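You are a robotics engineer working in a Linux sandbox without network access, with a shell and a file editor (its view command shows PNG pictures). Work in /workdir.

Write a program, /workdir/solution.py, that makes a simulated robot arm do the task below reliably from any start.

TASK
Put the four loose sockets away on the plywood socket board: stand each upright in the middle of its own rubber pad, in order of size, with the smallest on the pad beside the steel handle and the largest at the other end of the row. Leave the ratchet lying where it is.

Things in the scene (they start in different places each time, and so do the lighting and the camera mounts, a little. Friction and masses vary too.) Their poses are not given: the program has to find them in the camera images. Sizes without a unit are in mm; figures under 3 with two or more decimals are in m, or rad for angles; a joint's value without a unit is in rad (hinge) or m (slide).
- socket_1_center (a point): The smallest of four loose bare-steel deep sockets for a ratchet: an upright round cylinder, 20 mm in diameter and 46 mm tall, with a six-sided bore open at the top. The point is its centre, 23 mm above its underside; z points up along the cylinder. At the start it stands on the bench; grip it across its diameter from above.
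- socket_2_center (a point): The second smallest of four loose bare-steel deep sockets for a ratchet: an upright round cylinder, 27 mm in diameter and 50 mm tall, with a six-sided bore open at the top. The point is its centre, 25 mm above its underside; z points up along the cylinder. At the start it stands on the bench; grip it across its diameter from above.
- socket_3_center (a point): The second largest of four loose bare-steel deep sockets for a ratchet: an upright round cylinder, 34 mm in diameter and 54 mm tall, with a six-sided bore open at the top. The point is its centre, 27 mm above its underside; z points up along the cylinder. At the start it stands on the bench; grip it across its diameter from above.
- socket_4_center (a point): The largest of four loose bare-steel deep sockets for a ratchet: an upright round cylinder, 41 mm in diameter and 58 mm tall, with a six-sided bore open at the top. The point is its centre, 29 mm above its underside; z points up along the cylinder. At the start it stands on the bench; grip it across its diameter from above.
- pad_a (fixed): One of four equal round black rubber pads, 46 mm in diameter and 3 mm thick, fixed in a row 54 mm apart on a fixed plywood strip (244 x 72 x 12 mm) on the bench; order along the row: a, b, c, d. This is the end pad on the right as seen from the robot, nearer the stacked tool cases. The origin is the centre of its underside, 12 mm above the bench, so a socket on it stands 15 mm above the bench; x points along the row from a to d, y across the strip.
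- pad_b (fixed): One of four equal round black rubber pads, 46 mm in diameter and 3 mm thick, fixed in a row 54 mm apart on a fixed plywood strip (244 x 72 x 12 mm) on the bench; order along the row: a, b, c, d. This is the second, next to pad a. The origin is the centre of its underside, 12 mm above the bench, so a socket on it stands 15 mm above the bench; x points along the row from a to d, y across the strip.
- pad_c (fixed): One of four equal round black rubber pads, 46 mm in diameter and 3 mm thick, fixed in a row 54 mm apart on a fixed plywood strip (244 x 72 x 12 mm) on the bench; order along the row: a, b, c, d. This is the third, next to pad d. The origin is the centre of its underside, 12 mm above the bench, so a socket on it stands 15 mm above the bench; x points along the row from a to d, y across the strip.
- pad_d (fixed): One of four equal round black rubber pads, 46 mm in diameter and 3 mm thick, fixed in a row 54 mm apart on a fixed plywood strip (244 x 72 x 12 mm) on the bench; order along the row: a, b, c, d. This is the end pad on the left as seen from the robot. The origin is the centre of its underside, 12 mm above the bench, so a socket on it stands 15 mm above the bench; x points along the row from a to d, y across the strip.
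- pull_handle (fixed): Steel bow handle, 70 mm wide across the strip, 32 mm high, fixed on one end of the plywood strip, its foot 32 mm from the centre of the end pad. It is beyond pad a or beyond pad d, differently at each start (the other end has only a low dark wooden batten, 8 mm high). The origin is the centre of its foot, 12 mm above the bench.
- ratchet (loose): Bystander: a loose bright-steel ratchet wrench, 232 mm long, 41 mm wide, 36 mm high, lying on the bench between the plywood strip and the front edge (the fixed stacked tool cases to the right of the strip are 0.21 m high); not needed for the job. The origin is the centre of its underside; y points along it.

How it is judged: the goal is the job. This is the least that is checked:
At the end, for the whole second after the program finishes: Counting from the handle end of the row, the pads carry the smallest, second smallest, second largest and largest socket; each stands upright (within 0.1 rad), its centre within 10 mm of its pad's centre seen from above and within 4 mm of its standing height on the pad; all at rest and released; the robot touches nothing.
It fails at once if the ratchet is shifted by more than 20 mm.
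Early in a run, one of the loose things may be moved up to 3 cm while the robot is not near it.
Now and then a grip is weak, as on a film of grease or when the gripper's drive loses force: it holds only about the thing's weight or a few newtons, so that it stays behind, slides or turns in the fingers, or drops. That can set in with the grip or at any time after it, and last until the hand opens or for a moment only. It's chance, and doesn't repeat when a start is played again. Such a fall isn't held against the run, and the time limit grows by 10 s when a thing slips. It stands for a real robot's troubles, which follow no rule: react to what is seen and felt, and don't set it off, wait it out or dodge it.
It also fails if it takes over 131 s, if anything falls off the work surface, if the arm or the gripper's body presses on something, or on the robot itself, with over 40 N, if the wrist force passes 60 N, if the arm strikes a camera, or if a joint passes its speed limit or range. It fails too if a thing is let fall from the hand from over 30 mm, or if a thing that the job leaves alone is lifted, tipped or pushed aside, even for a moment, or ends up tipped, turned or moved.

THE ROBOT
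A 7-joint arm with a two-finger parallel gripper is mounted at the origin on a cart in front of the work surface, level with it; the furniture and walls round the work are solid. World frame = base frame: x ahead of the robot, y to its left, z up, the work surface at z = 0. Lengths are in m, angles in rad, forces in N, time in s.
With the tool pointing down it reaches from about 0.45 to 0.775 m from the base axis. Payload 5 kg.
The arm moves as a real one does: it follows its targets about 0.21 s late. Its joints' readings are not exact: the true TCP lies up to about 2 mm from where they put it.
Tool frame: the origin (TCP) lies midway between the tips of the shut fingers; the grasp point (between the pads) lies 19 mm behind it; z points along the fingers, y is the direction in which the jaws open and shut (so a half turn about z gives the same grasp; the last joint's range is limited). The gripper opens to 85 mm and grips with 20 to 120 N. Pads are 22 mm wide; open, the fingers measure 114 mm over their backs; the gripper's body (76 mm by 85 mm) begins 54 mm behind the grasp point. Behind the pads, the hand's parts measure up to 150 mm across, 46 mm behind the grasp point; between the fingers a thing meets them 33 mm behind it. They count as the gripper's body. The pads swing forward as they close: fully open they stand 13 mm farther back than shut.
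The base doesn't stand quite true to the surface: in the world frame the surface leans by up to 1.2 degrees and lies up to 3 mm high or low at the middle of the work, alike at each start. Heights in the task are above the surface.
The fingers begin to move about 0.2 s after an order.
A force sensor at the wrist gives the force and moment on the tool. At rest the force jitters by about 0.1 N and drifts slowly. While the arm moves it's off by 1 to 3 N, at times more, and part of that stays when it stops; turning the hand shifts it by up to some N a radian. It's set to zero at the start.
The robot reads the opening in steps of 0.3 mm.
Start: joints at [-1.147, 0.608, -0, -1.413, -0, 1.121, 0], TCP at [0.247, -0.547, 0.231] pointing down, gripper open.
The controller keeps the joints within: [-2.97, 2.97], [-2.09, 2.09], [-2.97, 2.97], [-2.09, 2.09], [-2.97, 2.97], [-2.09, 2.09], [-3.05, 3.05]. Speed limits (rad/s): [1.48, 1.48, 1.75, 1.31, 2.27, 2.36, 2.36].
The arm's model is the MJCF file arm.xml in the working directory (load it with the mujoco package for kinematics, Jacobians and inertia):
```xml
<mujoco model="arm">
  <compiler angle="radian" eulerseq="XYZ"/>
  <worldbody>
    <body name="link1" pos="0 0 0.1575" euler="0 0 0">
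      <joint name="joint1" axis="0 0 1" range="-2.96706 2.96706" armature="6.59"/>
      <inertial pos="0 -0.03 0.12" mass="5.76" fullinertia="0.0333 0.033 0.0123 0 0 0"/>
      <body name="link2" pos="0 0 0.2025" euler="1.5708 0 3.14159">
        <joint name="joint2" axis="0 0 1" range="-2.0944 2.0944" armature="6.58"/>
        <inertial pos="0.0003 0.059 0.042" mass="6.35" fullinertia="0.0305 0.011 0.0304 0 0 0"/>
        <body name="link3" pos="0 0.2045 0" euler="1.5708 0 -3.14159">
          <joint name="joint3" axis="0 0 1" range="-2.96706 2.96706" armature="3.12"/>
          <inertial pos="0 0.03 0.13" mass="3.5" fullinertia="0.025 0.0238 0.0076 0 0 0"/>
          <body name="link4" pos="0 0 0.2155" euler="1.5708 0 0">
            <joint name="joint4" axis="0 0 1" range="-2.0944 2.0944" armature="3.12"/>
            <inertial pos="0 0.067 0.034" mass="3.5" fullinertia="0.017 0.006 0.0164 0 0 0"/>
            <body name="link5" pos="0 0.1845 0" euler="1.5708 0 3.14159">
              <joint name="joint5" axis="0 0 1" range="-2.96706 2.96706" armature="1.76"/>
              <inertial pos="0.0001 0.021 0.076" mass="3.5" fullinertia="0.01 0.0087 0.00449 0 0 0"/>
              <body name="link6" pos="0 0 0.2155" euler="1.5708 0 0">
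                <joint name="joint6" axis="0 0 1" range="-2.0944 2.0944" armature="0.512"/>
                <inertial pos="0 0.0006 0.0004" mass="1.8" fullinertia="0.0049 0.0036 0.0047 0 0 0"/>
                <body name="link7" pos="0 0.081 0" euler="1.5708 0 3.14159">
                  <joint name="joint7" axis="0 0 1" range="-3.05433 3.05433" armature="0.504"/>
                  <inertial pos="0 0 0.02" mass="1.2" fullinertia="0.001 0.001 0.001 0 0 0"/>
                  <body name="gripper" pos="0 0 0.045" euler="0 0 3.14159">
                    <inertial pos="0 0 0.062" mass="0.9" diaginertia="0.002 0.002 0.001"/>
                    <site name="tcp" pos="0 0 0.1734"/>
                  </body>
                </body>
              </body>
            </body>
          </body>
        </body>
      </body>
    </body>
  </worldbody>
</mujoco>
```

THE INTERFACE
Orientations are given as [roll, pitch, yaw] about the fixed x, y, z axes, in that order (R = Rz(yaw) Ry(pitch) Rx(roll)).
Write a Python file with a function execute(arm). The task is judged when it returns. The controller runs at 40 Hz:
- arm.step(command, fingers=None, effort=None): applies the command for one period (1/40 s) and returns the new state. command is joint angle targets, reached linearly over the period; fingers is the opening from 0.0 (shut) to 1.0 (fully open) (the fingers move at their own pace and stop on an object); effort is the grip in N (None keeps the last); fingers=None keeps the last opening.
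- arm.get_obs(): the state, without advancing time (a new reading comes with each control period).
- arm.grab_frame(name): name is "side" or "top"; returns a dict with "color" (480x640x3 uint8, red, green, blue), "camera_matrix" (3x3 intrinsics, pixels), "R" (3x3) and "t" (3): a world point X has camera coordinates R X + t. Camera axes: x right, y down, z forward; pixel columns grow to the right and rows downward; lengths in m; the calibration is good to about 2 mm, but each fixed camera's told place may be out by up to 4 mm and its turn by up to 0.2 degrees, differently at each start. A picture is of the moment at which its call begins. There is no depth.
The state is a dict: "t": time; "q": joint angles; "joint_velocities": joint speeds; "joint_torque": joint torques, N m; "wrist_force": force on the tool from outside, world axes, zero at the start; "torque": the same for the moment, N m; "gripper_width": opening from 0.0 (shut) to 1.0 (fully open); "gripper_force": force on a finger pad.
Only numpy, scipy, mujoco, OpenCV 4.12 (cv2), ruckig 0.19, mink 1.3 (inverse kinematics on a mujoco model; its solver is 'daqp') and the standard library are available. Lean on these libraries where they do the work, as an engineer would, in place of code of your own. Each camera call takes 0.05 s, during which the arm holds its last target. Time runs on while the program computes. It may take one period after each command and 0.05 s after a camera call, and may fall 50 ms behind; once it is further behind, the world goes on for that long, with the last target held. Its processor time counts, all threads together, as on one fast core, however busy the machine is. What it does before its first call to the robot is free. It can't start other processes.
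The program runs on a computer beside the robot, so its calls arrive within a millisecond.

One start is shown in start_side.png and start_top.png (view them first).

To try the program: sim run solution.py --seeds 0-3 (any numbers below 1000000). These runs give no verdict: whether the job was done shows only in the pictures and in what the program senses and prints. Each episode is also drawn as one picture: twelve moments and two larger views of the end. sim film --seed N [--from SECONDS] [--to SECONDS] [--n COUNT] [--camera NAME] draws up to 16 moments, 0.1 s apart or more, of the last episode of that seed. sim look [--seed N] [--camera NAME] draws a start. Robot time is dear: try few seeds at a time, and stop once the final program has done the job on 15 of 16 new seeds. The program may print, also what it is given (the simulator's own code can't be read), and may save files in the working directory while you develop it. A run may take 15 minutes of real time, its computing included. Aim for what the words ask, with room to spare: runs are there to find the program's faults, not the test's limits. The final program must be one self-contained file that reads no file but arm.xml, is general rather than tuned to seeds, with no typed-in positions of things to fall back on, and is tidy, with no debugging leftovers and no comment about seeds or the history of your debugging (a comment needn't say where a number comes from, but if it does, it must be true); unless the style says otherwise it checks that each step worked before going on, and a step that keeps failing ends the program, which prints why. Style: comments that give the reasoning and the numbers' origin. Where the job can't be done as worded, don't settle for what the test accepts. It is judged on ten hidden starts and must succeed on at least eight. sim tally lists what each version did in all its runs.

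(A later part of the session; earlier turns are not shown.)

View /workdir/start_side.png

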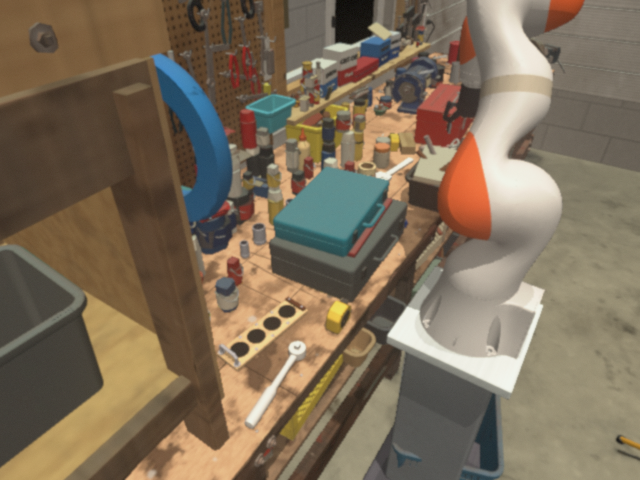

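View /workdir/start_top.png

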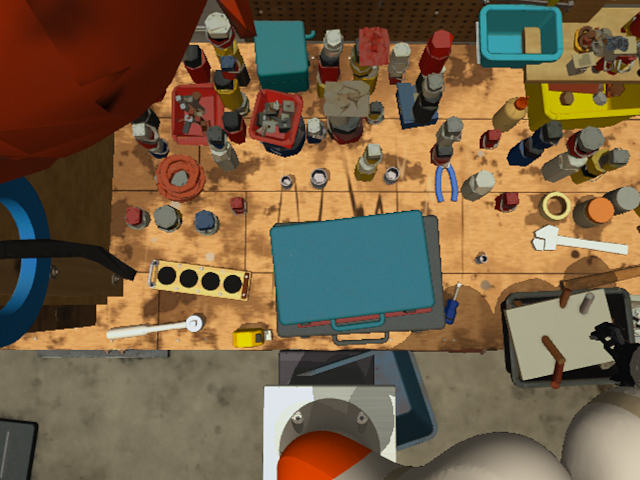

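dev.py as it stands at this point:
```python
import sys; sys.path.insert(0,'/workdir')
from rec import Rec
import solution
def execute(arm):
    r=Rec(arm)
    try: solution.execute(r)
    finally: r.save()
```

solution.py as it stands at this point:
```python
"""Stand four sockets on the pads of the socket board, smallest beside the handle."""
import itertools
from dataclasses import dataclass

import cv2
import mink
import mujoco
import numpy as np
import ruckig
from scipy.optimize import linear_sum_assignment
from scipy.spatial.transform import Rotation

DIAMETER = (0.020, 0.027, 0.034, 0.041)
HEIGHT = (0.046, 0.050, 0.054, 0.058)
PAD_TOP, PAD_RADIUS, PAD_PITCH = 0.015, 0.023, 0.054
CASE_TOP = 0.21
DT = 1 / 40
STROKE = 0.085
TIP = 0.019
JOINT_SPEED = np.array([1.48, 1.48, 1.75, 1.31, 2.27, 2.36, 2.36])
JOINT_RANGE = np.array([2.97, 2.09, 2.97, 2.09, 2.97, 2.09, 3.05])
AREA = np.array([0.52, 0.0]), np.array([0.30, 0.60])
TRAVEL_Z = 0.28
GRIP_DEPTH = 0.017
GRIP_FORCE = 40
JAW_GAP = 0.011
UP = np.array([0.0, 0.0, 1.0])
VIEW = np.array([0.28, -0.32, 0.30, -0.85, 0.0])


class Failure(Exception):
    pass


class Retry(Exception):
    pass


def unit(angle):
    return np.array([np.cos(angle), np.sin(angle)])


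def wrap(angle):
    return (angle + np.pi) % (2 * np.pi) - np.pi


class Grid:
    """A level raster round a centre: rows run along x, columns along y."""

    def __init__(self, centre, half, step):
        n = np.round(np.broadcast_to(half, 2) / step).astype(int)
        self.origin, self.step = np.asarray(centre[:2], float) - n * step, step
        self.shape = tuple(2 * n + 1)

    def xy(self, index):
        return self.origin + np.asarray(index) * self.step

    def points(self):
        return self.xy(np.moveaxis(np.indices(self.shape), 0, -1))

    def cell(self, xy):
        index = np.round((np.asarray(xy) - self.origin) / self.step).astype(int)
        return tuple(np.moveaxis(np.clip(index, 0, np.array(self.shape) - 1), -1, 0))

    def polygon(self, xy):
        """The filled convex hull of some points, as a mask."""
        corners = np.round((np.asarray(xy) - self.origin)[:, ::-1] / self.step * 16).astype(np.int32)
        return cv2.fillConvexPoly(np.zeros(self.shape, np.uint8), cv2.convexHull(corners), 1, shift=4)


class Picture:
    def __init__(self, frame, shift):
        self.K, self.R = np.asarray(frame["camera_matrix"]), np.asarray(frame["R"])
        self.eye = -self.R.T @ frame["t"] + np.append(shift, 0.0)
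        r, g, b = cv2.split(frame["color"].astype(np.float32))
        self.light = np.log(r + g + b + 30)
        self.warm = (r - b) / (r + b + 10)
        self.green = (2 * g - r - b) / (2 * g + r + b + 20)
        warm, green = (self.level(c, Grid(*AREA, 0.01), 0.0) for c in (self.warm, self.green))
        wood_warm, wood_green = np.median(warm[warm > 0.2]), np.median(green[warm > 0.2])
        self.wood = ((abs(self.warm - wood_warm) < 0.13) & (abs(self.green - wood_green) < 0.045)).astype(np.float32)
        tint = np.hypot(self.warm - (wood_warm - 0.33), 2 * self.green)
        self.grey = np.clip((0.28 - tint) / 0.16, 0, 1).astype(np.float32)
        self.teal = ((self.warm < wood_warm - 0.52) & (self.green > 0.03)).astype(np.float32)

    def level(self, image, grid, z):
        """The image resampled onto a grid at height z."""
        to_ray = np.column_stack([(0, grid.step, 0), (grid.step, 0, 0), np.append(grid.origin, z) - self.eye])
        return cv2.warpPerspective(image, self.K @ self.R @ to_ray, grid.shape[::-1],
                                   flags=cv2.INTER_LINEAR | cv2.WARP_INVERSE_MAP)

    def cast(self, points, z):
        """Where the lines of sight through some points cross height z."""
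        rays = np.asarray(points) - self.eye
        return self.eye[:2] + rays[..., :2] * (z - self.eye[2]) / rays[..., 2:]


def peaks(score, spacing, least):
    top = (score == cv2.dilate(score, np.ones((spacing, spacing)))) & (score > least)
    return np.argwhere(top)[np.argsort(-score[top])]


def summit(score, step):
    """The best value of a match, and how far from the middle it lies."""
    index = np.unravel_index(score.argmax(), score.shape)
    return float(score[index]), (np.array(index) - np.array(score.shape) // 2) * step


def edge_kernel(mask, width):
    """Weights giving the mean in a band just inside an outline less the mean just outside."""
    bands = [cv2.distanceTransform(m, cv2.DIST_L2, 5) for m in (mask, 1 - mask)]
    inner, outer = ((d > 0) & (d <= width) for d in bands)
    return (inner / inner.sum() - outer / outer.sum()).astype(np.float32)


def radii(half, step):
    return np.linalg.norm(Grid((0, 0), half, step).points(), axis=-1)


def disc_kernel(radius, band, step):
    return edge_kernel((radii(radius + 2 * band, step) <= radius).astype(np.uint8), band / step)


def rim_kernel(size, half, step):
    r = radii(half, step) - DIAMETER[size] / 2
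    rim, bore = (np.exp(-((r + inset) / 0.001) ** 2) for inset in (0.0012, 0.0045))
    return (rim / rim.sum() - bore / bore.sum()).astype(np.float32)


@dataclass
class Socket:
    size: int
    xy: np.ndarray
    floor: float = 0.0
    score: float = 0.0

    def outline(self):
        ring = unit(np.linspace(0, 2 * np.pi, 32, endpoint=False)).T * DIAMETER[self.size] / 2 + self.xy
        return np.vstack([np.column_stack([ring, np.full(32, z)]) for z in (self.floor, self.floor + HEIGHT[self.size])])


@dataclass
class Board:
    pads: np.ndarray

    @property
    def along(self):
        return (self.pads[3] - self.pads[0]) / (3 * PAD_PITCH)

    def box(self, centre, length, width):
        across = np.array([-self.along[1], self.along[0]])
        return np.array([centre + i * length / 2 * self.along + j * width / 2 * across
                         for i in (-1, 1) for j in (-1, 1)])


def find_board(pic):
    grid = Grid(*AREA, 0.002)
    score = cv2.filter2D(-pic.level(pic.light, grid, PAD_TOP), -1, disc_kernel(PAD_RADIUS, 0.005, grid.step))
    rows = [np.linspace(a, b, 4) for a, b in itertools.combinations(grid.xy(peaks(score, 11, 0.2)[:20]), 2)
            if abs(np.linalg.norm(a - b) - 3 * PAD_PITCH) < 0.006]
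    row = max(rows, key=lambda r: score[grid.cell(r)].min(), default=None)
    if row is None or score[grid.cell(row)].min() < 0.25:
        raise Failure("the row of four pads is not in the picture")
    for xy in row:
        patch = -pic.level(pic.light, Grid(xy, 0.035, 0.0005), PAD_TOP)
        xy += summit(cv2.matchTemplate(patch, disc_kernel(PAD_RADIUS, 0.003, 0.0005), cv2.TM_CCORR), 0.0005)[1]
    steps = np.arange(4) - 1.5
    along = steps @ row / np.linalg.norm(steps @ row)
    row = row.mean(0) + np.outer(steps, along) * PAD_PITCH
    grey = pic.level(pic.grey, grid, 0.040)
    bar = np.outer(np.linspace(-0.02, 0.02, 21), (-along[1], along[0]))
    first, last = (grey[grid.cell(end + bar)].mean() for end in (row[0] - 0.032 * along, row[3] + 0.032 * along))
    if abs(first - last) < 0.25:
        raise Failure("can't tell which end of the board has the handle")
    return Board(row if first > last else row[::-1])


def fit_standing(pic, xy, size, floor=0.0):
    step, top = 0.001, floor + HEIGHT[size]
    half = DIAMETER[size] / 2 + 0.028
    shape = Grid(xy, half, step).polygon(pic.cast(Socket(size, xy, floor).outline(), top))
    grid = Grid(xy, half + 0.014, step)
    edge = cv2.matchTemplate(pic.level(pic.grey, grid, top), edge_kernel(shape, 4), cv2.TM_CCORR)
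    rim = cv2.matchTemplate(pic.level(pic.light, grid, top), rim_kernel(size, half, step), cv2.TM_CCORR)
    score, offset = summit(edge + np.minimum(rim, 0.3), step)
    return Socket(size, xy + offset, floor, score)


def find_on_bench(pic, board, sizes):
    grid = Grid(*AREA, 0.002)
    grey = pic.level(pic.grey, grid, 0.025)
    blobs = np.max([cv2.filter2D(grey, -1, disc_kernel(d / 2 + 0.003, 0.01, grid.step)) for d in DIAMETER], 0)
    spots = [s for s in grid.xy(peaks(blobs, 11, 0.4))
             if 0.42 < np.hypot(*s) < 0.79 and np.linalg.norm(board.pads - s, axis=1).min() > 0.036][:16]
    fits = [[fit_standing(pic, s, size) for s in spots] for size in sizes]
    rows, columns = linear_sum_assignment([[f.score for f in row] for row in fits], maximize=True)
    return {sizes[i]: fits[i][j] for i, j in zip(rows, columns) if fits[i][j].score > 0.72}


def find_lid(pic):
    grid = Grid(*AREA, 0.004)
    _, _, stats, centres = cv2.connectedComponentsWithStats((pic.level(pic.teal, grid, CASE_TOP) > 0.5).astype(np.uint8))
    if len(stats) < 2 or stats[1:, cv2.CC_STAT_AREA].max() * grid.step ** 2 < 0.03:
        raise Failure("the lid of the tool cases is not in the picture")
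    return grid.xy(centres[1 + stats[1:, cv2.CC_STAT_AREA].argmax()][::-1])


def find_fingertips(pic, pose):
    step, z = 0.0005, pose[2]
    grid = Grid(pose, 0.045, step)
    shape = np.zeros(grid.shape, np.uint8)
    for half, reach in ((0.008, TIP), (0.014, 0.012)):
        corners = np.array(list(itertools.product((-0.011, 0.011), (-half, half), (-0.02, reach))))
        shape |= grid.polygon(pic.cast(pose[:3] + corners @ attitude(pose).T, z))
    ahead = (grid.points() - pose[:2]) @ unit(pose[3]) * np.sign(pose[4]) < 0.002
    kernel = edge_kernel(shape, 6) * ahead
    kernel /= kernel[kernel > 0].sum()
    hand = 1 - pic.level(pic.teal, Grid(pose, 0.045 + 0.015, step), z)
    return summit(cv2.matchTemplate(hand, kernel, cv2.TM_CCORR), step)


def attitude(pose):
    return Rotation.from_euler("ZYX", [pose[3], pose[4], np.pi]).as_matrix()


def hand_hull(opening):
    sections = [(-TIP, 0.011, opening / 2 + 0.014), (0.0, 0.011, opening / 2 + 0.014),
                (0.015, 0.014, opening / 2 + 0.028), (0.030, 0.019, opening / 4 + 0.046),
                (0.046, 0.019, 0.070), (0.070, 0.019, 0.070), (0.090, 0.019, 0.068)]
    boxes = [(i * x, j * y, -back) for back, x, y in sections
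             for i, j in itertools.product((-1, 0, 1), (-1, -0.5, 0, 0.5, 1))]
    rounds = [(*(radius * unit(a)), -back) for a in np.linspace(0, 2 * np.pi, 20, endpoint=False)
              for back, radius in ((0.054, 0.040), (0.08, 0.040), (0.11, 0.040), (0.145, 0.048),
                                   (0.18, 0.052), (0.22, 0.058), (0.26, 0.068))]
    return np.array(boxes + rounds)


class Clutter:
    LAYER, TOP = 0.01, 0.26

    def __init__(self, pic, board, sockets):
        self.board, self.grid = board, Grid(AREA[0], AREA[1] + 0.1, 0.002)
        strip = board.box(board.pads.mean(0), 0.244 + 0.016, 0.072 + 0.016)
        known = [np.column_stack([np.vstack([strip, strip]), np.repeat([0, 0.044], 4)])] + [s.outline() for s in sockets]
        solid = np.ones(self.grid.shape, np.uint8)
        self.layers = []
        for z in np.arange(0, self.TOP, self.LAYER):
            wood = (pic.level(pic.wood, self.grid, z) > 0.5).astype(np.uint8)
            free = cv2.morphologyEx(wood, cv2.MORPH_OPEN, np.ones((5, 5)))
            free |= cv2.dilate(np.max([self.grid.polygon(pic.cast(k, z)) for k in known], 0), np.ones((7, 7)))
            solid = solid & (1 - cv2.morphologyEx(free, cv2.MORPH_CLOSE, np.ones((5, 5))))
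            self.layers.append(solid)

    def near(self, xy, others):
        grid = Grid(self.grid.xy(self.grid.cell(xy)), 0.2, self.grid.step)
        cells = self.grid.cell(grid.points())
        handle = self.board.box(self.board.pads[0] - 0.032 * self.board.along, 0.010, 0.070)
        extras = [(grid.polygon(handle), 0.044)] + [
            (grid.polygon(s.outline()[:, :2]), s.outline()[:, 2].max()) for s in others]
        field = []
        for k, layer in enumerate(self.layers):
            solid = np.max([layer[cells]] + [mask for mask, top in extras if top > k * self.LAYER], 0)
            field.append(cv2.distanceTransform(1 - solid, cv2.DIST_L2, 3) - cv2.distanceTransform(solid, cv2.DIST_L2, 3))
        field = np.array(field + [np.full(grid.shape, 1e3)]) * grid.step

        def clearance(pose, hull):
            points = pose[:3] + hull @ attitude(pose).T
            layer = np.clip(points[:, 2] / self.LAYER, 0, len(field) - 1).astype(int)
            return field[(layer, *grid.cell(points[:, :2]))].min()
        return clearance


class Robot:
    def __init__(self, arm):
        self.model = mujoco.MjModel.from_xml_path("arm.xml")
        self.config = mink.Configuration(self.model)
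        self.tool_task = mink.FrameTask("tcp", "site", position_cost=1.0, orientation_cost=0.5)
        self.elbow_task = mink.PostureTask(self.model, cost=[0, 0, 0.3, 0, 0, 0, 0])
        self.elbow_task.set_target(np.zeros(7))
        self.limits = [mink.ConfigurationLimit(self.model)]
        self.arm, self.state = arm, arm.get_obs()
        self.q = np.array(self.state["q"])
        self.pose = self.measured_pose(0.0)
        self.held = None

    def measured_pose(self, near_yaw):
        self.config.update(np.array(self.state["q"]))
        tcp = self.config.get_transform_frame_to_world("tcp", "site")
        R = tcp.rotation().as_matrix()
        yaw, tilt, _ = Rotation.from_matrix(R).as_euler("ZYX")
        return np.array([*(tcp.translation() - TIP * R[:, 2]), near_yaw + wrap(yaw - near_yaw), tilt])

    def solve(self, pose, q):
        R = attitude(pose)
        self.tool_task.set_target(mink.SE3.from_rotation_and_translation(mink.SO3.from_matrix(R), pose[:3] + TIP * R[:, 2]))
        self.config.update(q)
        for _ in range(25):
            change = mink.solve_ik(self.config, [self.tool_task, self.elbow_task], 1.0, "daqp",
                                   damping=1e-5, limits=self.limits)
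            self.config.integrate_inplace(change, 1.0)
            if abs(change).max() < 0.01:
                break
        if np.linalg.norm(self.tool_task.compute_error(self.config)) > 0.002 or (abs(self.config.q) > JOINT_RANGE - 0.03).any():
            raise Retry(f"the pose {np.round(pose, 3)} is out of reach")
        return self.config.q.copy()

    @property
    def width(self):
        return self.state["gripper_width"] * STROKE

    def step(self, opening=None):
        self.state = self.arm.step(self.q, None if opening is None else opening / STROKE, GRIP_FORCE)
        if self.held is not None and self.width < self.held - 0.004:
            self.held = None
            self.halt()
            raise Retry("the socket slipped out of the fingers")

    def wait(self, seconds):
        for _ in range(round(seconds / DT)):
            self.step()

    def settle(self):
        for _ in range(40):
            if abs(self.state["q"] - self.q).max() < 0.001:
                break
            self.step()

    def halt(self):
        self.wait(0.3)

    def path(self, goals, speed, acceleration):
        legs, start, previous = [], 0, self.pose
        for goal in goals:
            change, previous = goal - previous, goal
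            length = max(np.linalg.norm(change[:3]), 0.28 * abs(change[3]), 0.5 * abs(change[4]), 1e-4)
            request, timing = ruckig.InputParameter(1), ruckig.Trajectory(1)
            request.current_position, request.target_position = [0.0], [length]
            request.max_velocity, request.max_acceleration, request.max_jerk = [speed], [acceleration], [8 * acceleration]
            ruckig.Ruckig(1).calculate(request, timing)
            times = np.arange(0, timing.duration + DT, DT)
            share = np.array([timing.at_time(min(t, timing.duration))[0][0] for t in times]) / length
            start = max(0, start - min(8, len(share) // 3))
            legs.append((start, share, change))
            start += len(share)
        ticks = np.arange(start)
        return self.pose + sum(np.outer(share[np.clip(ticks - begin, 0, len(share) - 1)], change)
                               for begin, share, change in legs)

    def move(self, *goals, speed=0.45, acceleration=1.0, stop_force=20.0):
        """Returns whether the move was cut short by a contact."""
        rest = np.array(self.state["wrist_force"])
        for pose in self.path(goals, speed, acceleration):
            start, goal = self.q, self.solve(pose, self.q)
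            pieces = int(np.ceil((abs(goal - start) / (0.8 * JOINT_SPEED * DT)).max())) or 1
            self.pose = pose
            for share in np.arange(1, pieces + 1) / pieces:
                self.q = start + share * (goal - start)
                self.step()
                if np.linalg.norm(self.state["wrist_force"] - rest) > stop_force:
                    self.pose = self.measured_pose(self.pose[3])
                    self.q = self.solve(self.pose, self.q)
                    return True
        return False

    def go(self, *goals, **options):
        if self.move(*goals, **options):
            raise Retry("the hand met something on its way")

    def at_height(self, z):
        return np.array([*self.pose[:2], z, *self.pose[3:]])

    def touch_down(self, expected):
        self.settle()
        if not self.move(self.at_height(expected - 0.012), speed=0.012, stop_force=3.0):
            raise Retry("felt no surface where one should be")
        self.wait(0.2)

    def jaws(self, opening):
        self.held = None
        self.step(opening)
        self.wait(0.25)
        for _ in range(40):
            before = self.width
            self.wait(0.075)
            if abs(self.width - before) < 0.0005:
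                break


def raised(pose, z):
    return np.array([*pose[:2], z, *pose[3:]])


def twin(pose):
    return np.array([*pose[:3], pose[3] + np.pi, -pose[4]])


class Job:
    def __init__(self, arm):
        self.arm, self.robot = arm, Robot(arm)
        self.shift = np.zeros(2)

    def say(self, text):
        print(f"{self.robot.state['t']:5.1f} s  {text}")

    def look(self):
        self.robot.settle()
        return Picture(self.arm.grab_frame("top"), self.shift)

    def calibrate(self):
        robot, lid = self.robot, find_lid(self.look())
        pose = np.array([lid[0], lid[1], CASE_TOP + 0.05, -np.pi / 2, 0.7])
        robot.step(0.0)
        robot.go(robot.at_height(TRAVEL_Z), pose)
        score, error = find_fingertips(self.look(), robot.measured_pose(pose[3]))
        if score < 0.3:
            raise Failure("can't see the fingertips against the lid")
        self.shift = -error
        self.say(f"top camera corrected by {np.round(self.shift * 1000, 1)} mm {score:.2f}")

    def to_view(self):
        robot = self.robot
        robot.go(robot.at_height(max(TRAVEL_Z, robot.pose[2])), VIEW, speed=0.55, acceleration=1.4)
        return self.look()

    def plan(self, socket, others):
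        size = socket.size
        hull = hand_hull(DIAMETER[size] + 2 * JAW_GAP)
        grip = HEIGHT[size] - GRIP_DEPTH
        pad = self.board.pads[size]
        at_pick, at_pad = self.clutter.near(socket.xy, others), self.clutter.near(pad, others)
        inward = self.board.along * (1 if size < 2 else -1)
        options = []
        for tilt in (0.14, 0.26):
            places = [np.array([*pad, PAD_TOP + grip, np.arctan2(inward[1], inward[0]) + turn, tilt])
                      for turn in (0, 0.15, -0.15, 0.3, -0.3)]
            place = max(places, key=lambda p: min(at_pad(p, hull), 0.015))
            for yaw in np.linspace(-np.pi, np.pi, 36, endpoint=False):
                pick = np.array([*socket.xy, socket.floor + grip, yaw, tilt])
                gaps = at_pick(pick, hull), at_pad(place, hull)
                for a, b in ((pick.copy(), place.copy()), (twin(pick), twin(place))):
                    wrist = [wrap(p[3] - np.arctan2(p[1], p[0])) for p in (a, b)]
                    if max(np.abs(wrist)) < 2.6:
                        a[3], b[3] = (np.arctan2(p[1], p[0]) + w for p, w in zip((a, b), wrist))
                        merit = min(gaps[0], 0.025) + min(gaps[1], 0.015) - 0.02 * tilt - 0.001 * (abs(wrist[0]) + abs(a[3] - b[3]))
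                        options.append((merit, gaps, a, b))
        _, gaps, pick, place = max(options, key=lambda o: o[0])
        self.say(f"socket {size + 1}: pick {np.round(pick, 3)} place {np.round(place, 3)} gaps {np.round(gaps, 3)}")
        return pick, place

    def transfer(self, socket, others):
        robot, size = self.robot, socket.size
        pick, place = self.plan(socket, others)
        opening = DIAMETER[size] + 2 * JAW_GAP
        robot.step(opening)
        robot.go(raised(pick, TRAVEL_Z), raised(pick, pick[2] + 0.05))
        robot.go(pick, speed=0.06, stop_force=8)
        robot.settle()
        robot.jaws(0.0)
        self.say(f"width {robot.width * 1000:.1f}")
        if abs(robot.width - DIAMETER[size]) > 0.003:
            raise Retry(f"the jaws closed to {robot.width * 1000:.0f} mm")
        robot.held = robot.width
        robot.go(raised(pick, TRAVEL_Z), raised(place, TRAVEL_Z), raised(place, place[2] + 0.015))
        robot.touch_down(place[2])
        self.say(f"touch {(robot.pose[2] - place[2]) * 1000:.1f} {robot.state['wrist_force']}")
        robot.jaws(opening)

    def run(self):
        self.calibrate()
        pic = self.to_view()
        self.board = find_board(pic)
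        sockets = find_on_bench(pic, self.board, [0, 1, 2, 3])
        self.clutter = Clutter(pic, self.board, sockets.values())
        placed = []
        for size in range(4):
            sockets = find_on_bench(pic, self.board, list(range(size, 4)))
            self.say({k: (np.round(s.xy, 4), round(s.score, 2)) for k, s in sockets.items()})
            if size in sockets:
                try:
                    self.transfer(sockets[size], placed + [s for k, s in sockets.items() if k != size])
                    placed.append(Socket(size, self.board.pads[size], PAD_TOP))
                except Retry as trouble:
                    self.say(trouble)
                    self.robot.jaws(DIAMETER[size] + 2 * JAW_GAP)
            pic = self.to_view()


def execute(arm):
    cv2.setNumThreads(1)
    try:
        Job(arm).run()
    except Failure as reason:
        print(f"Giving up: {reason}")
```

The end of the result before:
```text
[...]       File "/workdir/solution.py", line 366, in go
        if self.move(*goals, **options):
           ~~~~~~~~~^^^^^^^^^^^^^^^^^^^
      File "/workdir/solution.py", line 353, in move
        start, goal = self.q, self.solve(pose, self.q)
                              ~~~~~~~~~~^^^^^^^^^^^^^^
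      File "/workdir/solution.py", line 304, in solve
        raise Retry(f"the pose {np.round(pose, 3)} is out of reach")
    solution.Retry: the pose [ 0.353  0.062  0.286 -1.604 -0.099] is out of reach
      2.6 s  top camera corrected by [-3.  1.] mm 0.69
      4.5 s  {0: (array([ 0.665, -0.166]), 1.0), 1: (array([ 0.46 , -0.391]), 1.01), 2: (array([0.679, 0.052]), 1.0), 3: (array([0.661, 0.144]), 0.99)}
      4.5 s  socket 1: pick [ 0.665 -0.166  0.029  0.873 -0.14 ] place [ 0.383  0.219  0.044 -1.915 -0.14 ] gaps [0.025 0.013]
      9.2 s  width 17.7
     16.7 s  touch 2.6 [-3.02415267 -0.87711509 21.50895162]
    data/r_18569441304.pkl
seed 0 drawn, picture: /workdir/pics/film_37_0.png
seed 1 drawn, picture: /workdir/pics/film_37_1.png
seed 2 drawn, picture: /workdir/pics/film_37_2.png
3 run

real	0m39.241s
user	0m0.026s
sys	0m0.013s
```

```bash
cd /workdir; cat > lg.py <<'E'
import pickle,sys,numpy as np,mujoco
m=mujoco.MjModel.from_xml_path('arm.xml'); d=mujoco.MjData(m)
def fk(q):
    d.qpos[:]=q; mujoco.mj_kinematics(m,d); return d.site_xpos[0]-0.019*d.site_xmat[0].reshape(3,3)[:,2]
if __name__=='__main__':
  log,fr=pickle.load(open(sys.argv[1],'rb')); np.set_printoptions(suppress=True,linewidth=200)
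  for q,f,o in [l for l in log if float(sys.argv[2])<=l[2]['t']<=float(sys.argv[3])][::int(sys.argv[4])]:
    print('%.2f'%o['t'],'%.1f'%(fk(q)[2]*1e3),np.round(fk(o['q'])*1e3,1),np.round(o['wrist_force'],1),np.round(o['torque'],2),'%.1f %.1f'%(o['gripper_width']*85,o['gripper_force']))
E
python lg.py data/r_18567948281.pkl 8.2 10.6 3;python lg.py data/r_18567948281.pkl 10.6 15.6 8;  python lg.py data/r_18567948281.pkl 15.6 17 1
```

View /workdir/pics/film_37_0.png

```text
8.20 34.7 [ 662.  -172.    46.5] [-2.2 -1.5 -0. ] [-0.16  0.18  0.03] 42.1 0.0
8.28 30.6 [ 662. -172.   42.] [-1.9 -1.5 -0.1] [-0.16  0.18  0.03] 42.1 0.0
8.35 29.0 [ 662.  -172.    37.6] [-2.4 -2.2  0.2] [-0.16  0.18  0.03] 42.1 0.0
8.43 29.0 [ 662. -172.   34.] [-2.1 -1.7 -0.6] [-0.16  0.19  0.03] 42.1 0.0
8.50 29.0 [ 662.  -172.    31.6] [-1.6 -1.3 -0.6] [-0.16  0.17  0.02] 42.1 0.0
8.57 29.0 [ 662.  -172.    30.3] [-1.9 -1.6 -0.6] [-0.15  0.17  0.03] 42.1 0.0
8.65 29.0 [ 662.  -172.    29.7] [-1.9 -1.9 -0.5] [-0.15  0.18  0.02] 42.1 0.0
8.72 29.0 [ 662.  -172.    29.3] [-1.8 -1.5 -0.3] [-0.16  0.18  0.03] 42.1 0.0
8.80 29.0 [ 662.  -172.    29.2] [-1.8 -1.6 -0.3] [-0.16  0.17  0.03] 42.1 0.0
8.88 29.0 [ 662.  -172.    29.1] [-2.  -1.7 -0.5] [-0.16  0.18  0.03] 42.1 0.0
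8.95 29.0 [ 662. -172.   29.] [-2.1 -1.4 -0.3] [-0.15  0.18  0.02] 32.6 0.0
9.03 29.0 [ 662. -172.   29.] [ 0.1 -3.  -0.3] [-0.29  0.01 -0.01] 21.2 0.1
9.10 29.0 [ 662.1 -172.    29.1] [-2.3 -1.5  2.3] [-0.12  0.16  0.03] 17.7 39.0
9.18 29.0 [ 662.1 -172.1   29.1] [-2.4 -1.7  2.6] [-0.12  0.18  0.04] 17.7 39.0
9.25 29.2 [ 662.1 -172.    29.1] [-2.4 -1.6  2.6] [-0.11  0.18  0.04] 17.7 39.0
9.32 31.6 [ 662.1 -172.    29.1] [-1.8 -1.7  0.2] [-0.17  0.12  0.02] 17.7 38.9
9.40 39.1 [ 661.9 -171.9   29.7] [-2.2 -1.7 -1.6] [-0.18  0.21  0.03] 17.7 39.0
9.47 52.2 [ 661.8 -171.9   32.3] [-1.7 -1.9 -2.3] [-0.19  0.19  0.02] 17.7 39.0
9.55 71.0 [ 661.8 -171.9   38.4] [-2.  -1.6 -3. ] [-0.18  0.22  0.04] 17.7 39.0
9.62 95.4 [ 661.9 -171.9   49.1] [-0.9 -1.4 -2.5] [-0.18  0.2   0.02] 17.7 39.0
9.70 125.1 [ 662.1 -172.    64.9] [-1.7 -1.4 -3.3] [-0.19  0.21  0.02] 17.7 39.0
9.78 157.9 [ 662.4 -172.    85.9] [-1.9 -1.5 -3. ] [-0.19  0.2   0.03] 17.7 39.0
9.85 190.3 [ 662.8 -172.1  111.7] [-2.1 -1.5 -1.7] [-0.17  0.2   0.03] 17.7 39.0
9.93 219.1 [ 663.3 -172.2  140.7] [-2.  -1.1 -2.1] [-0.18  0.19  0.03] 17.7 39.0
10.00 242.3 [ 663.6 -172.3  170.5] [-2.  -0.5 -1.1] [-0.17  0.2   0.02] 17.7 39.0
10.07 259.9 [ 663.7 -172.3  198.6] [-1.9 -0.5 -0. ] [-0.16  0.18  0.02] 17.7 39.0
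10.15 271.9 [ 663.5 -172.3  223.2] [-1.8 -0.6  0.1] [-0.16  0.18  0.02] 17.7 39.0
10.22 278.2 [ 663.3 -172.3  243.3] [-2.9 -0.9  1.1] [-0.17  0.18  0.02] 17.7 39.0
10.30 279.9 [ 662.9 -172.2  258.4] [-1.7 -2.   1.4] [-0.16  0.17  0.02] 17.7 39.0
10.38 280.0 [ 662.4 -171.8  268.2] [-1.7 -2.1  0.5] [-0.18  0.17  0.03] 17.7 39.0
10.45 280.0 [ 661.1 -170.3  273.9] [-1.6 -1.7 -0.4] [-0.2   0.15  0.02] 17.7 39.0
10.53 280.0 [ 658.7 -167.   276.9] [-1.5 -2.9 -0.2] [-0.22  0.17  0.03] 17.7 39.0
10.60 280.0 [ 654.8 -161.4  278.4] [-0.7 -3.1 -0.4] [-0.22  0.16  0.02] 17.7 39.0
10.60 280.0 [ 654.8 -161.4  278.4] [-0.7 -3.1 -0.4] [-0.22  0.16  0.02] 17.7 39.0
10.80 280.0 [ 637.2 -135.   279.9] [-2.8 -1.9 -0.7] [-0.09  0.22  0.02] 17.7 39.0
11.00 280.0 [ 619.5 -109.3  280.1] [-1.7 -1.  -1.6] [-0.08  0.23  0.02] 17.7 39.0
11.20 280.0 [602.8 -85.2 280.1] [-2.6  0.  -1.5] [-0.05  0.23  0.02] 17.7 39.0
11.40 280.0 [586.3 -61.3 280. ] [-1.5 -1.  -1.3] [-0.01  0.21  0.  ] 17.7 39.0
11.60 280.0 [569.9 -37.5 280. ] [-2.1 -0.5 -0.7] [0.02 0.22 0.01] 17.7 39.0
11.80 280.0 [553.5 -13.6 280. ] [-1.2 -0.1 -0.7] [0.06 0.19 0.  ] 17.7 39.0
12.00 280.0 [537.1  10.3 280. ] [-0.8 -0.8 -1.5] [ 0.08  0.18 -0.  ] 17.7 39.0
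12.20 280.0 [520.7  34.1 280. ] [-0.7 -0.4 -0. ] [0.11 0.16 0.01] 17.7 39.0
12.40 280.0 [504.4  57.9 279.9] [-1.4  0.5 -1.8] [0.13 0.14 0.01] 17.7 39.0
12.60 280.0 [488.1  81.7 280. ] [ 0.2  0.9 -0.4] [0.15 0.09 0.  ] 17.7 39.0
12.80 280.0 [471.6 105.4 279.9] [-0.3  0.4 -1. ] [ 0.17  0.05 -0.  ] 17.7 39.0
13.00 280.0 [455.3 129.2 279.9] [ 0.5 -0.5 -0.7] [0.18 0.02 0.  ] 17.7 39.0
13.20 280.0 [439.  152.9 279.9] [ 0.4 -0.5 -0.5] [ 0.15 -0.01  0.  ] 17.7 39.0
13.40 280.0 [419.  182.3 279.9] [ 0.5  0.2 -1.1] [ 0.19 -0.02 -0.  ] 17.7 39.0
13.60 277.4 [401.6 207.3 279.9] [ 0.2  0.4 -1.2] [ 0.2  -0.05 -0.  ] 17.7 39.0
13.80 244.9 [395.  216.7 272.9] [ 0.3 -0.9  1.4] [ 0.16 -0.08  0.  ] 17.7 39.0
14.00 174.3 [394.4 218.7 237.4] [0.8 0.1 2. ] [ 0.14 -0.1   0.01] 17.7 39.0
14.20 100.5 [395.1 219.4 170.4] [ 0.7 -0.1 -1.1] [ 0.16 -0.09 -0.  ] 17.7 39.0
14.40 63.3 [394.7 219.2 104.8] [ 1.5 -1.7 -2.8] [ 0.15 -0.11 -0.  ] 17.7 39.0
14.60 59.0 [393.7 218.7  69.6] [ 0.9 -0.4 -2.4] [ 0.15 -0.11  0.  ] 17.7 39.0
14.80 59.0 [393.4 218.7  60.7] [ 0.8 -0.7 -1.2] [ 0.15 -0.1   0.01] 17.7 39.0
15.00 59.0 [393.4 218.6  59.2] [ 0.8 -0.7 -1.1] [ 0.15 -0.1   0.  ] 17.7 39.0
15.20 56.8 [393.4 218.7  58.6] [ 0.7 -0.9 -0.6] [ 0.14 -0.1   0.01] 17.7 39.0
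15.40 54.4 [393.4 218.7  56.6] [ 0.8 -0.8 -0.9] [ 0.13 -0.1  -0.  ] 17.7 39.0
15.60 52.0 [393.4 218.7  54.3] [ 0.9 -1.2 -0.7] [ 0.14 -0.1   0.  ] 17.7 39.0
15.60 52.0 [393.4 218.7  54.3] [ 0.9 -1.2 -0.7] [ 0.14 -0.1   0.  ] 17.7 39.0
15.62 51.7 [393.4 218.7  54. ] [ 1.4 -0.6 -0.9] [ 0.14 -0.1   0.01] 17.7 39.0
15.65 51.4 [393.4 218.6  53.7] [ 1.4 -1.  -1.1] [ 0.14 -0.11  0.01] 17.7 39.0
15.68 51.1 [393.4 218.7  53.4] [ 1.5 -0.7 -1. ] [ 0.15 -0.1   0.01] 17.7 39.0
15.70 50.8 [393.4 218.7  53.1] [ 1.1 -0.5 -0.8] [ 0.14 -0.11  0.01] 17.7 39.0
15.72 50.5 [393.4 218.6  52.8] [ 1.4 -0.6 -0.9] [ 0.14 -0.12  0.01] 17.7 39.0
15.75 50.2 [393.4 218.6  52.5] [ 1.5 -0.7 -1.1] [ 0.15 -0.11  0.01] 17.7 39.0
15.78 49.9 [393.4 218.7  52.2] [ 1.1 -0.4 -1.2] [ 0.16 -0.1   0.01] 17.7 39.0
15.80 49.6 [393.4 218.7  51.9] [ 1.  -0.3 -1.1] [ 0.15 -0.11  0.01] 17.7 39.0
15.82 49.3 [393.4 218.7  51.6] [ 0.9 -0.5 -1.2] [ 0.16 -0.1   0.  ] 17.7 39.0
15.85 49.0 [393.4 218.7  51.3] [ 0.8 -0.4 -0.8] [ 0.15 -0.09  0.01] 17.7 39.0
15.88 48.7 [393.4 218.6  51. ] [ 0.9 -0.5 -0.8] [ 0.15 -0.1   0.  ] 17.7 39.0
15.90 48.4 [393.4 218.6  50.7] [ 0.9 -0.4 -1. ] [ 0.16 -0.09  0.  ] 17.7 39.0
15.93 48.1 [393.4 218.7  50.4] [ 0.9 -0.1 -1.3] [ 0.16 -0.09  0.01] 17.7 39.0
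15.95 47.8 [393.4 218.7  50.1] [ 0.9 -0.1 -1. ] [ 0.16 -0.09  0.  ] 17.7 39.0
15.97 47.5 [393.4 218.7  49.8] [ 0.7  0.1 -1. ] [ 0.16 -0.1   0.  ] 17.7 39.0
16.00 47.2 [393.4 218.7  49.5] [ 0.9 -0.3 -0.8] [ 0.16 -0.09  0.  ] 17.7 39.0
16.02 46.9 [393.4 218.7  49.2] [ 1.  -0.6 -0.8] [ 0.15 -0.1   0.  ] 17.7 39.0
16.05 46.6 [393.4 218.7  48.9] [ 0.7 -0.5 -0.9] [ 0.15 -0.09  0.  ] 17.7 39.0
16.07 46.3 [393.4 218.7  48.6] [ 0.9 -0.4 -0.7] [ 0.16 -0.1   0.  ] 17.7 39.0
16.10 46.0 [393.4 218.7  48.3] [ 1.2 -0.2 -0.8] [ 0.16 -0.1   0.01] 17.7 39.0
16.12 45.7 [393.4 218.6  48. ] [ 0.9 -0.3 -1.1] [ 0.16 -0.09  0.01] 17.7 39.0
16.15 45.4 [393.4 218.7  47.7] [ 0.8 -0.4 -1.1] [ 0.15 -0.09  0.  ] 17.7 39.0
16.18 45.1 [393.4 218.6  47.4] [ 0.7 -0.4 -0.9] [ 0.15 -0.09  0.  ] 17.7 39.0
16.20 44.8 [393.4 218.7  47.1] [ 0.9 -0.6 -1.1] [ 0.15 -0.1   0.  ] 17.7 39.0
16.23 44.5 [393.4 218.7  46.8] [ 1.  -0.4 -1. ] [ 0.15 -0.09  0.  ] 17.7 39.0
16.25 44.2 [393.4 218.7  46.5] [ 0.6 -0.2  8.1] [ 0.01  0.07 -0.01] 17.7 39.9
16.27 46.5 [393.4 218.7  46.3] [-1.2 -0.1 23.6] [-0.42  0.67 -0.05] 17.7 41.5
16.30 46.5 [393.5 218.7  46.2] [-2.7 -0.8 34.4] [-0.81  1.17 -0.08] 17.7 42.6
16.32 46.5 [393.5 218.7  46.2] [-3.6 -0.9 35.8] [-0.89  1.31 -0.1 ] 17.7 42.7
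16.35 46.5 [393.5 218.7  46.2] [-3.3 -1.  31.7] [-0.82  1.21 -0.09] 17.7 42.3
16.38 46.5 [393.5 218.7  46.3] [-3.1 -1.3 27. ] [-0.73  1.07 -0.08] 17.7 41.9
16.40 46.5 [393.5 218.7  46.3] [-2.9 -1.3 23. ] [-0.63  0.96 -0.07] 17.7 41.6
16.43 46.5 [393.5 218.7  46.4] [-2.3 -1.  19.5] [-0.52  0.82 -0.06] 17.7 41.2
16.45 46.5 [393.4 218.7  46.4] [-1.8 -1.  16.2] [-0.43  0.68 -0.05] 17.7 40.8
16.48 46.5 [393.5 218.7  46.5] [-1.4 -0.7 13.8] [-0.35  0.56 -0.05] 17.7 40.6
16.50 46.5 [393.4 218.7  46.5] [-1.  -0.8 11.6] [-0.29  0.47 -0.04] 17.7 40.3
16.52 46.5 [393.4 218.7  46.5] [-0.8 -0.7 10.2] [-0.24  0.39 -0.03] 17.7 40.1
16.55 46.5 [393.4 218.7  46.5] [-0.6 -0.6  8.8] [-0.2   0.34 -0.02] 17.7 40.0
16.57 46.5 [393.4 218.7  46.5] [-0.4 -0.7  7.7] [-0.17  0.28 -0.03] 17.7 39.9
16.60 46.5 [393.4 218.7  46.5] [-0.2 -0.8  7.1] [-0.14  0.25 -0.01] 17.7 39.8
16.62 46.5 [393.4 218.7  46.6] [-0.1 -0.7  6.2] [-0.12  0.22 -0.01] 17.7 39.7
16.65 46.5 [393.4 218.7  46.6] [-0.1 -0.7  5.7] [-0.1   0.2  -0.02] 17.7 39.7
16.68 46.5 [393.4 218.7  46.5] [ 0.7 -0.5 -0.2] [ 0.13 -0.08  0.01] 20.1 0.0
16.70 46.5 [393.4 218.7  46.5] [ 0.7 -0.4 -0.2] [ 0.14 -0.08  0.  ] 23.5 0.0
16.73 46.5 [393.4 218.7  46.5] [ 0.8 -0.3 -0.2] [ 0.14 -0.08  0.01] 27.3 0.0
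16.75 46.5 [393.4 218.7  46.5] [ 0.6 -0.2 -0.1] [ 0.14 -0.09  0.01] 31.1 0.0
16.77 46.5 [393.4 218.7  46.5] [ 0.7 -0.4 -0.1] [ 0.14 -0.08  0.01] 34.6 0.0
16.80 46.5 [393.4 218.7  46.5] [ 0.8 -0.4  0.1] [ 0.14 -0.08  0.  ] 38.4 0.0
16.82 46.5 [393.4 218.7  46.5] [ 0.8 -0.5 -0. ] [ 0.14 -0.09  0.  ] 41.3 0.0
16.85 46.5 [393.4 218.7  46.5] [ 0.7 -0.2 -0.2] [ 0.14 -0.09  0.01] 41.9 0.0
16.88 46.5 [393.4 218.7  46.5] [ 0.8 -0.2 -0.3] [ 0.14 -0.09  0.  ] 41.9 0.0
16.90 46.5 [393.4 218.7  46.5] [ 0.9 -0.3 -0.2] [ 0.14 -0.09 -0.  ] 41.9 0.0
16.93 46.5 [393.4 218.7  46.5] [ 0.8 -0.4 -0.3] [ 0.14 -0.08  0.  ] 42.1 0.0
16.95 46.5 [393.4 218.7  46.5] [ 0.8 -0.5 -0.2] [ 0.13 -0.09  0.  ] 42.1 0.0
16.98 46.5 [393.4 218.7  46.5] [ 0.7 -0.4 -0.2] [ 0.14 -0.09  0.  ] 42.1 0.0
17.00 46.6 [393.4 218.7  46.5] [ 0.7 -0.5 -0.1] [ 0.14 -0.08  0.01] 42.1 0.0
```

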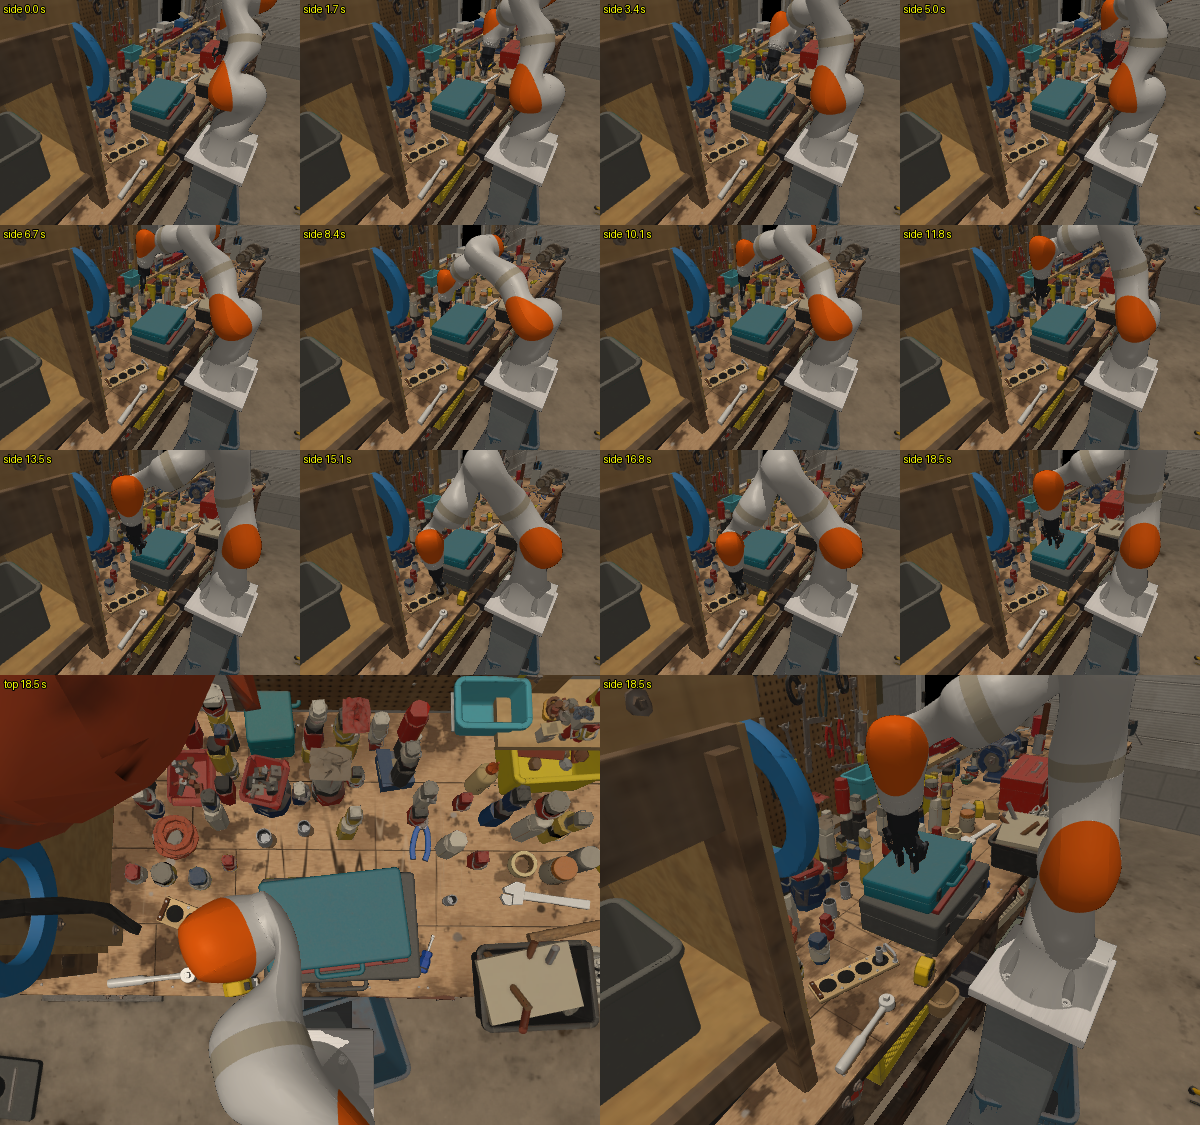

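```bash
cd /workdir; python - <<'E'
s=open('solution.py').read()
s=s.replace("GRIP_FORCE = 40","GRIP_FORCE = 25").replace("VIEW = np.array([0.28, -0.32, 0.30, -0.85, 0.0])","VIEW = np.array([0.29, -0.35, 0.28, -0.88, 0.0])")
a=s.index("    def path(self"); b=s.index("    def move(self")
s=s[:a]+'''    def path(self, goals, speed, acceleration):
        legs, start = [], 0
        corners = [np.array([np.hypot(*p[:2]), np.arctan2(p[1], p[0]), *p[2:]]) for p in (self.pose, *goals)]
        for change in np.diff(corners, axis=0):
            length = max(np.linalg.norm(change[:3] * (1, 0.55, 1)), 0.25 * abs(change[3] - change[1]),
                         0.5 * abs(change[4]), 1e-4)
            request, timing = ruckig.InputParameter(1), ruckig.Trajectory(1)
            request.current_position, request.target_position = [0.0], [length]
            request.max_velocity, request.max_acceleration, request.max_jerk = [speed], [acceleration], [8 * acceleration]
            ruckig.Ruckig(1).calculate(request, timing)
            times = np.arange(0, timing.duration + DT, DT)
            share = np.array([timing.at_time(min(t, timing.duration))[0][0] for t in times]) / length
            start = max(0, start - min(8, len(share) // 3))
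            legs.append((start, share, change))
            start += len(share)
        ticks = np.arange(start)
        polar = corners[0] + sum(np.outer(share[np.clip(ticks - begin, 0, len(share) - 1)], change)
                                 for begin, share, change in legs)
        return np.column_stack([*(polar[:, 0] * unit(polar[:, 1])), polar[:, 2:]])

'''+s[b:]
s=s.replace('''                    self.pose = self.measured_pose(self.pose[3])
                    self.q = self.solve(self.pose, self.q)
                    return True
''','''                    self.recoil()
                    return True
''')
s=s.replace('''    def go(self''','''    def recoil(self):
        self.pose, here = self.measured_pose(self.pose[3]), np.array(self.state["q"])
        self.q = here + np.clip(here - self.q, -0.01, 0.01)
        self.wait(0.075)
        self.q = here

    def go(self''')
s=s.replace("speed=0.012, stop_force=3.0","speed=0.009, stop_force=2.5").replace("place[2] + 0.015","place[2] + 0.011").replace("        self.wait(0.2)\n\n    def jaws","\n    def jaws")
s=s.replace("abs(robot.width - DIAMETER[size]) > 0.003","abs(robot.width + 0.002 - DIAMETER[size]) > 0.003")
open('solution.py','w').write(s)
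E
time sim run dev.py --seeds 0-3
```

```text
seed 0: ran (64.22 s, 0.54 s of it while the program computed)
  peaks (forces smoothed over 0.04 s; joint_speed as a share of its limit): {'wrist_N': 24.61, 'joint_speed': 0.79}
  printed:
      2.7 s  top camera corrected by [-3.   2.5] mm 0.57
      4.8 s  {0: (array([ 0.662, -0.172]), 1.0), 1: (array([ 0.49 , -0.357]), 0.99), 2: (array([0.68 , 0.029]), 1.02), 3: (array([0.653, 0.134]), 1.02)}
      4.8 s  socket 1: pick [ 0.662 -0.172  0.029  1.047 -0.14 ] place [ 0.393  0.219  0.044 -1.938 -0.14 ] gaps [0.019 0.012]
      9.5 s  width 18.0
     17.7 s  touch -5.3 [-3.28632978 -1.38761182 24.49296119]
     22.0 s  {1: (array([ 0.49 , -0.357]), 0.99), 2: (array([0.68 , 0.029]), 1.02), 3: (array([0.653, 0.134]), 1.02)}
     22.0 s  socket 2: pick [ 0.49  -0.357  0.033 -1.92  -0.14 ] place [ 0.413  0.27   0.048 -1.938 -0.14 ] gaps [0.038 0.03 ]
     26.4 s  width 25.0
     32.3 s  touch 0.2 [-1.47843028 -1.78701995 17.07031882]
     36.1 s  {2: (array([0.68 , 0.029]), 1.02), 3: (array([0.653, 0.134]), 1.02)}
     36.1 s  socket 3: pick [ 0.68   0.029  0.037 -0.    -0.14 ] place [ 0.432  0.32   0.052  1.203 -0.14 ] gaps [0.021 0.015]
     40.8 s  width 32.0
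     45.7 s  touch 2.3 [-6.71971361 -7.29587242 22.42562252]
     49.5 s  {3: (array([0.653, 0.134]), 1.02)}
     49.5 s  socket 4: pick [ 0.653  0.134  0.041  0.524 -0.14 ] place [ 0.452  0.37   0.056  1.053 -0.14 ] gaps [0.025 0.017]
     54.3 s  width 38.9
     59.0 s  touch 2.2 [-5.60129664 -5.72549135 14.59033723]
    data/r_18724811046.pkl
seed 1: ran (60.41 s, 0.46 s of it while the program computed)
  peaks (forces smoothed over 0.04 s; joint_speed as a share of its limit): {'wrist_N': 18.67, 'joint_speed': 0.76}
  printed:
      2.8 s  top camera corrected by [ 2.5 -0. ] mm 0.63
      4.8 s  {0: (array([ 0.654, -0.183]), 1.01), 1: (array([0.666, 0.008]), 1.0), 2: (array([ 0.494, -0.374]), 1.0), 3: (array([0.667, 0.136]), 0.98)}
      4.8 s  socket 1: pick [ 0.654 -0.183  0.029  0.524  0.14 ] place [0.411 0.246 0.044 1.483 0.14 ] gaps [0.01  0.011]
      9.6 s  width 18.0
     14.9 s  touch 2.1 [-3.31996032  1.71311748 17.96017119]
     18.6 s  {1: (array([0.666, 0.008]), 1.0), 2: (array([ 0.494, -0.374]), 0.99), 3: (array([0.666, 0.136]), 0.98)}
     18.6 s  socket 2: pick [ 0.666  0.008  0.033 -0.698 -0.14 ] place [ 0.416  0.3    0.048 -1.658 -0.14 ] gaps [0.027 0.029]
     23.2 s  width 25.0
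     28.3 s  touch 2.3 [-2.66001197 -0.77765711 18.52422869]
     32.1 s  {2: (array([ 0.494, -0.374]), 0.99), 3: (array([0.667, 0.136]), 0.98)}
     32.1 s  socket 3: pick [ 0.494 -0.374  0.037 -1.222  0.14 ] place [ 0.42   0.354  0.052 -1.658  0.14 ] gaps [0.036 0.023]
     36.2 s  width 32.3
     41.7 s  touch 5.8 [-2.62389149  0.10958581 11.05849803]
     45.5 s  {3: (array([0.667, 0.136]), 0.98)}
     45.5 s  socket 4: pick [ 0.667  0.136  0.041  0.175 -0.26 ] place [ 0.425  0.408  0.056  1.483 -0.26 ] gaps [0.026 0.019]
     50.3 s  width 38.9
     55.2 s  touch 2.2 [-4.1793133  -3.62524148 18.23978709]
    data/r_18711453033.pkl
seed 2: ran (62.82 s, 0.69 s of it while the program computed)
  peaks (forces smoothed over 0.04 s; joint_speed as a share of its limit): {'wrist_N': 25.7, 'joint_speed': 0.78}
  printed:
      2.7 s  top camera corrected by [-3.  1.] mm 0.59
      4.8 s  {0: (array([ 0.665, -0.166]), 1.0), 1: (array([ 0.46 , -0.391]), 1.02), 2: (array([0.679, 0.052]), 1.01), 3: (array([0.661, 0.144]), 1.0)}
      4.8 s  socket 1: pick [ 0.665 -0.166  0.029  0.873 -0.14 ] place [ 0.382  0.219  0.044 -1.914 -0.14 ] gaps [0.025 0.013]
      9.6 s  width 18.0
     16.8 s  touch 2.7 [-2.03950941 -0.38295689 17.87512239]
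     20.9 s  {1: (array([ 0.46 , -0.391]), 1.01), 2: (array([0.679, 0.052]), 1.01), 3: (array([0.661, 0.144]), 1.0)}
     20.9 s  socket 2: pick [ 0.46  -0.391  0.033 -1.047 -0.14 ] place [ 0.401  0.27   0.048 -1.914 -0.14 ] gaps [0.026 0.03 ]
     24.8 s  width 25.0
     30.8 s  touch 0.0 [-2.67801316 -1.11095557 18.97401721]
     34.6 s  {2: (array([0.679, 0.052]), 1.01), 3: (array([0.661, 0.144]), 1.0)}
     34.6 s  socket 3: pick [ 0.679  0.052  0.037  0.698 -0.14 ] place [ 0.419  0.321  0.052  1.227 -0.14 ] gaps [0.023 0.025]
     39.3 s  width 32.0
     44.2 s  touch 2.5 [-5.60792397 -5.30832129 24.64389683]
     48.0 s  {3: (array([0.661, 0.144]), 1.0)}
     48.0 s  socket 4: pick [ 0.661  0.144  0.041  0.175 -0.14 ] place [ 0.437  0.371  0.056  1.227 -0.14 ] gaps [0.026 0.021]
     52.8 s  width 38.9
     57.6 s  touch 2.2 [-4.52368273 -4.11955981 18.53255232]
    data/r_18712775261.pkl
seed 3: ran (62.59 s, 0.54 s of it while the program computed)
  peaks (forces smoothed over 0.04 s; joint_speed as a share of its limit): {'wrist_N': 22.24, 'joint_speed': 0.78}
  printed:
      2.7 s  top camera corrected by [-0.5  5.5] mm 0.67
      4.8 s  {0: (array([ 0.647, -0.187]), 0.95), 1: (array([0.661, 0.138]), 0.99), 2: (array([ 0.484, -0.384]), 0.99), 3: (array([0.674, 0.019]), 0.93)}
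      4.8 s  socket 1: pick [ 0.647 -0.187  0.029  0.524  0.14 ] place [ 0.418  0.372  0.044 -1.766  0.14 ] gaps [0.013 0.011]
      9.5 s  width 18.0
     15.6 s  touch 1.8 [-2.82455292 -3.32083385 16.43676299]
     19.5 s  {1: (array([0.661, 0.138]), 0.99), 2: (array([ 0.484, -0.384]), 1.0), 3: (array([0.674, 0.019]), 0.93)}
     19.5 s  socket 2: pick [ 0.661  0.138  0.033  0.175 -0.14 ] place [ 0.407  0.319  0.048  1.675 -0.14 ] gaps [0.027 0.011]
     24.4 s  width 25.0
     29.3 s  touch 2.3 [-3.91691632 -5.15116125 21.12474275]
     33.1 s  {2: (array([ 0.484, -0.384]), 0.99), 3: (array([0.674, 0.019]), 0.93)}
     33.1 s  socket 3: pick [ 0.484 -0.384  0.037 -1.745 -0.14 ] place [ 0.397  0.266  0.052 -1.916 -0.14 ] gaps [0.027 0.021]
     37.3 s  width 32.3
     43.2 s  touch 0.2 [-3.23699253 -2.163458   21.78069839]
     47.0 s  {3: (array([0.674, 0.019]), 0.93)}
     47.0 s  socket 4: pick [ 0.674  0.019  0.041 -0.349 -0.26 ] place [ 0.387  0.213  0.056 -1.766 -0.26 ] gaps [0.016 0.019]
     51.6 s  width 38.9
     57.1 s  touch 2.7 [-2.45415057  1.96813313 20.11363099]
    data/r_18710972552.pkl
seed 0 drawn, picture: /workdir/pics/film_41_0.png
seed 1 drawn, picture: /workdir/pics/film_41_1.png
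seed 2 drawn, picture: /workdir/pics/film_41_2.png
seed 3 drawn, picture: /workdir/pics/film_41_3.png
4 run

real	1m52.729s
user	0m0.028s
sys	0m0.015s
```

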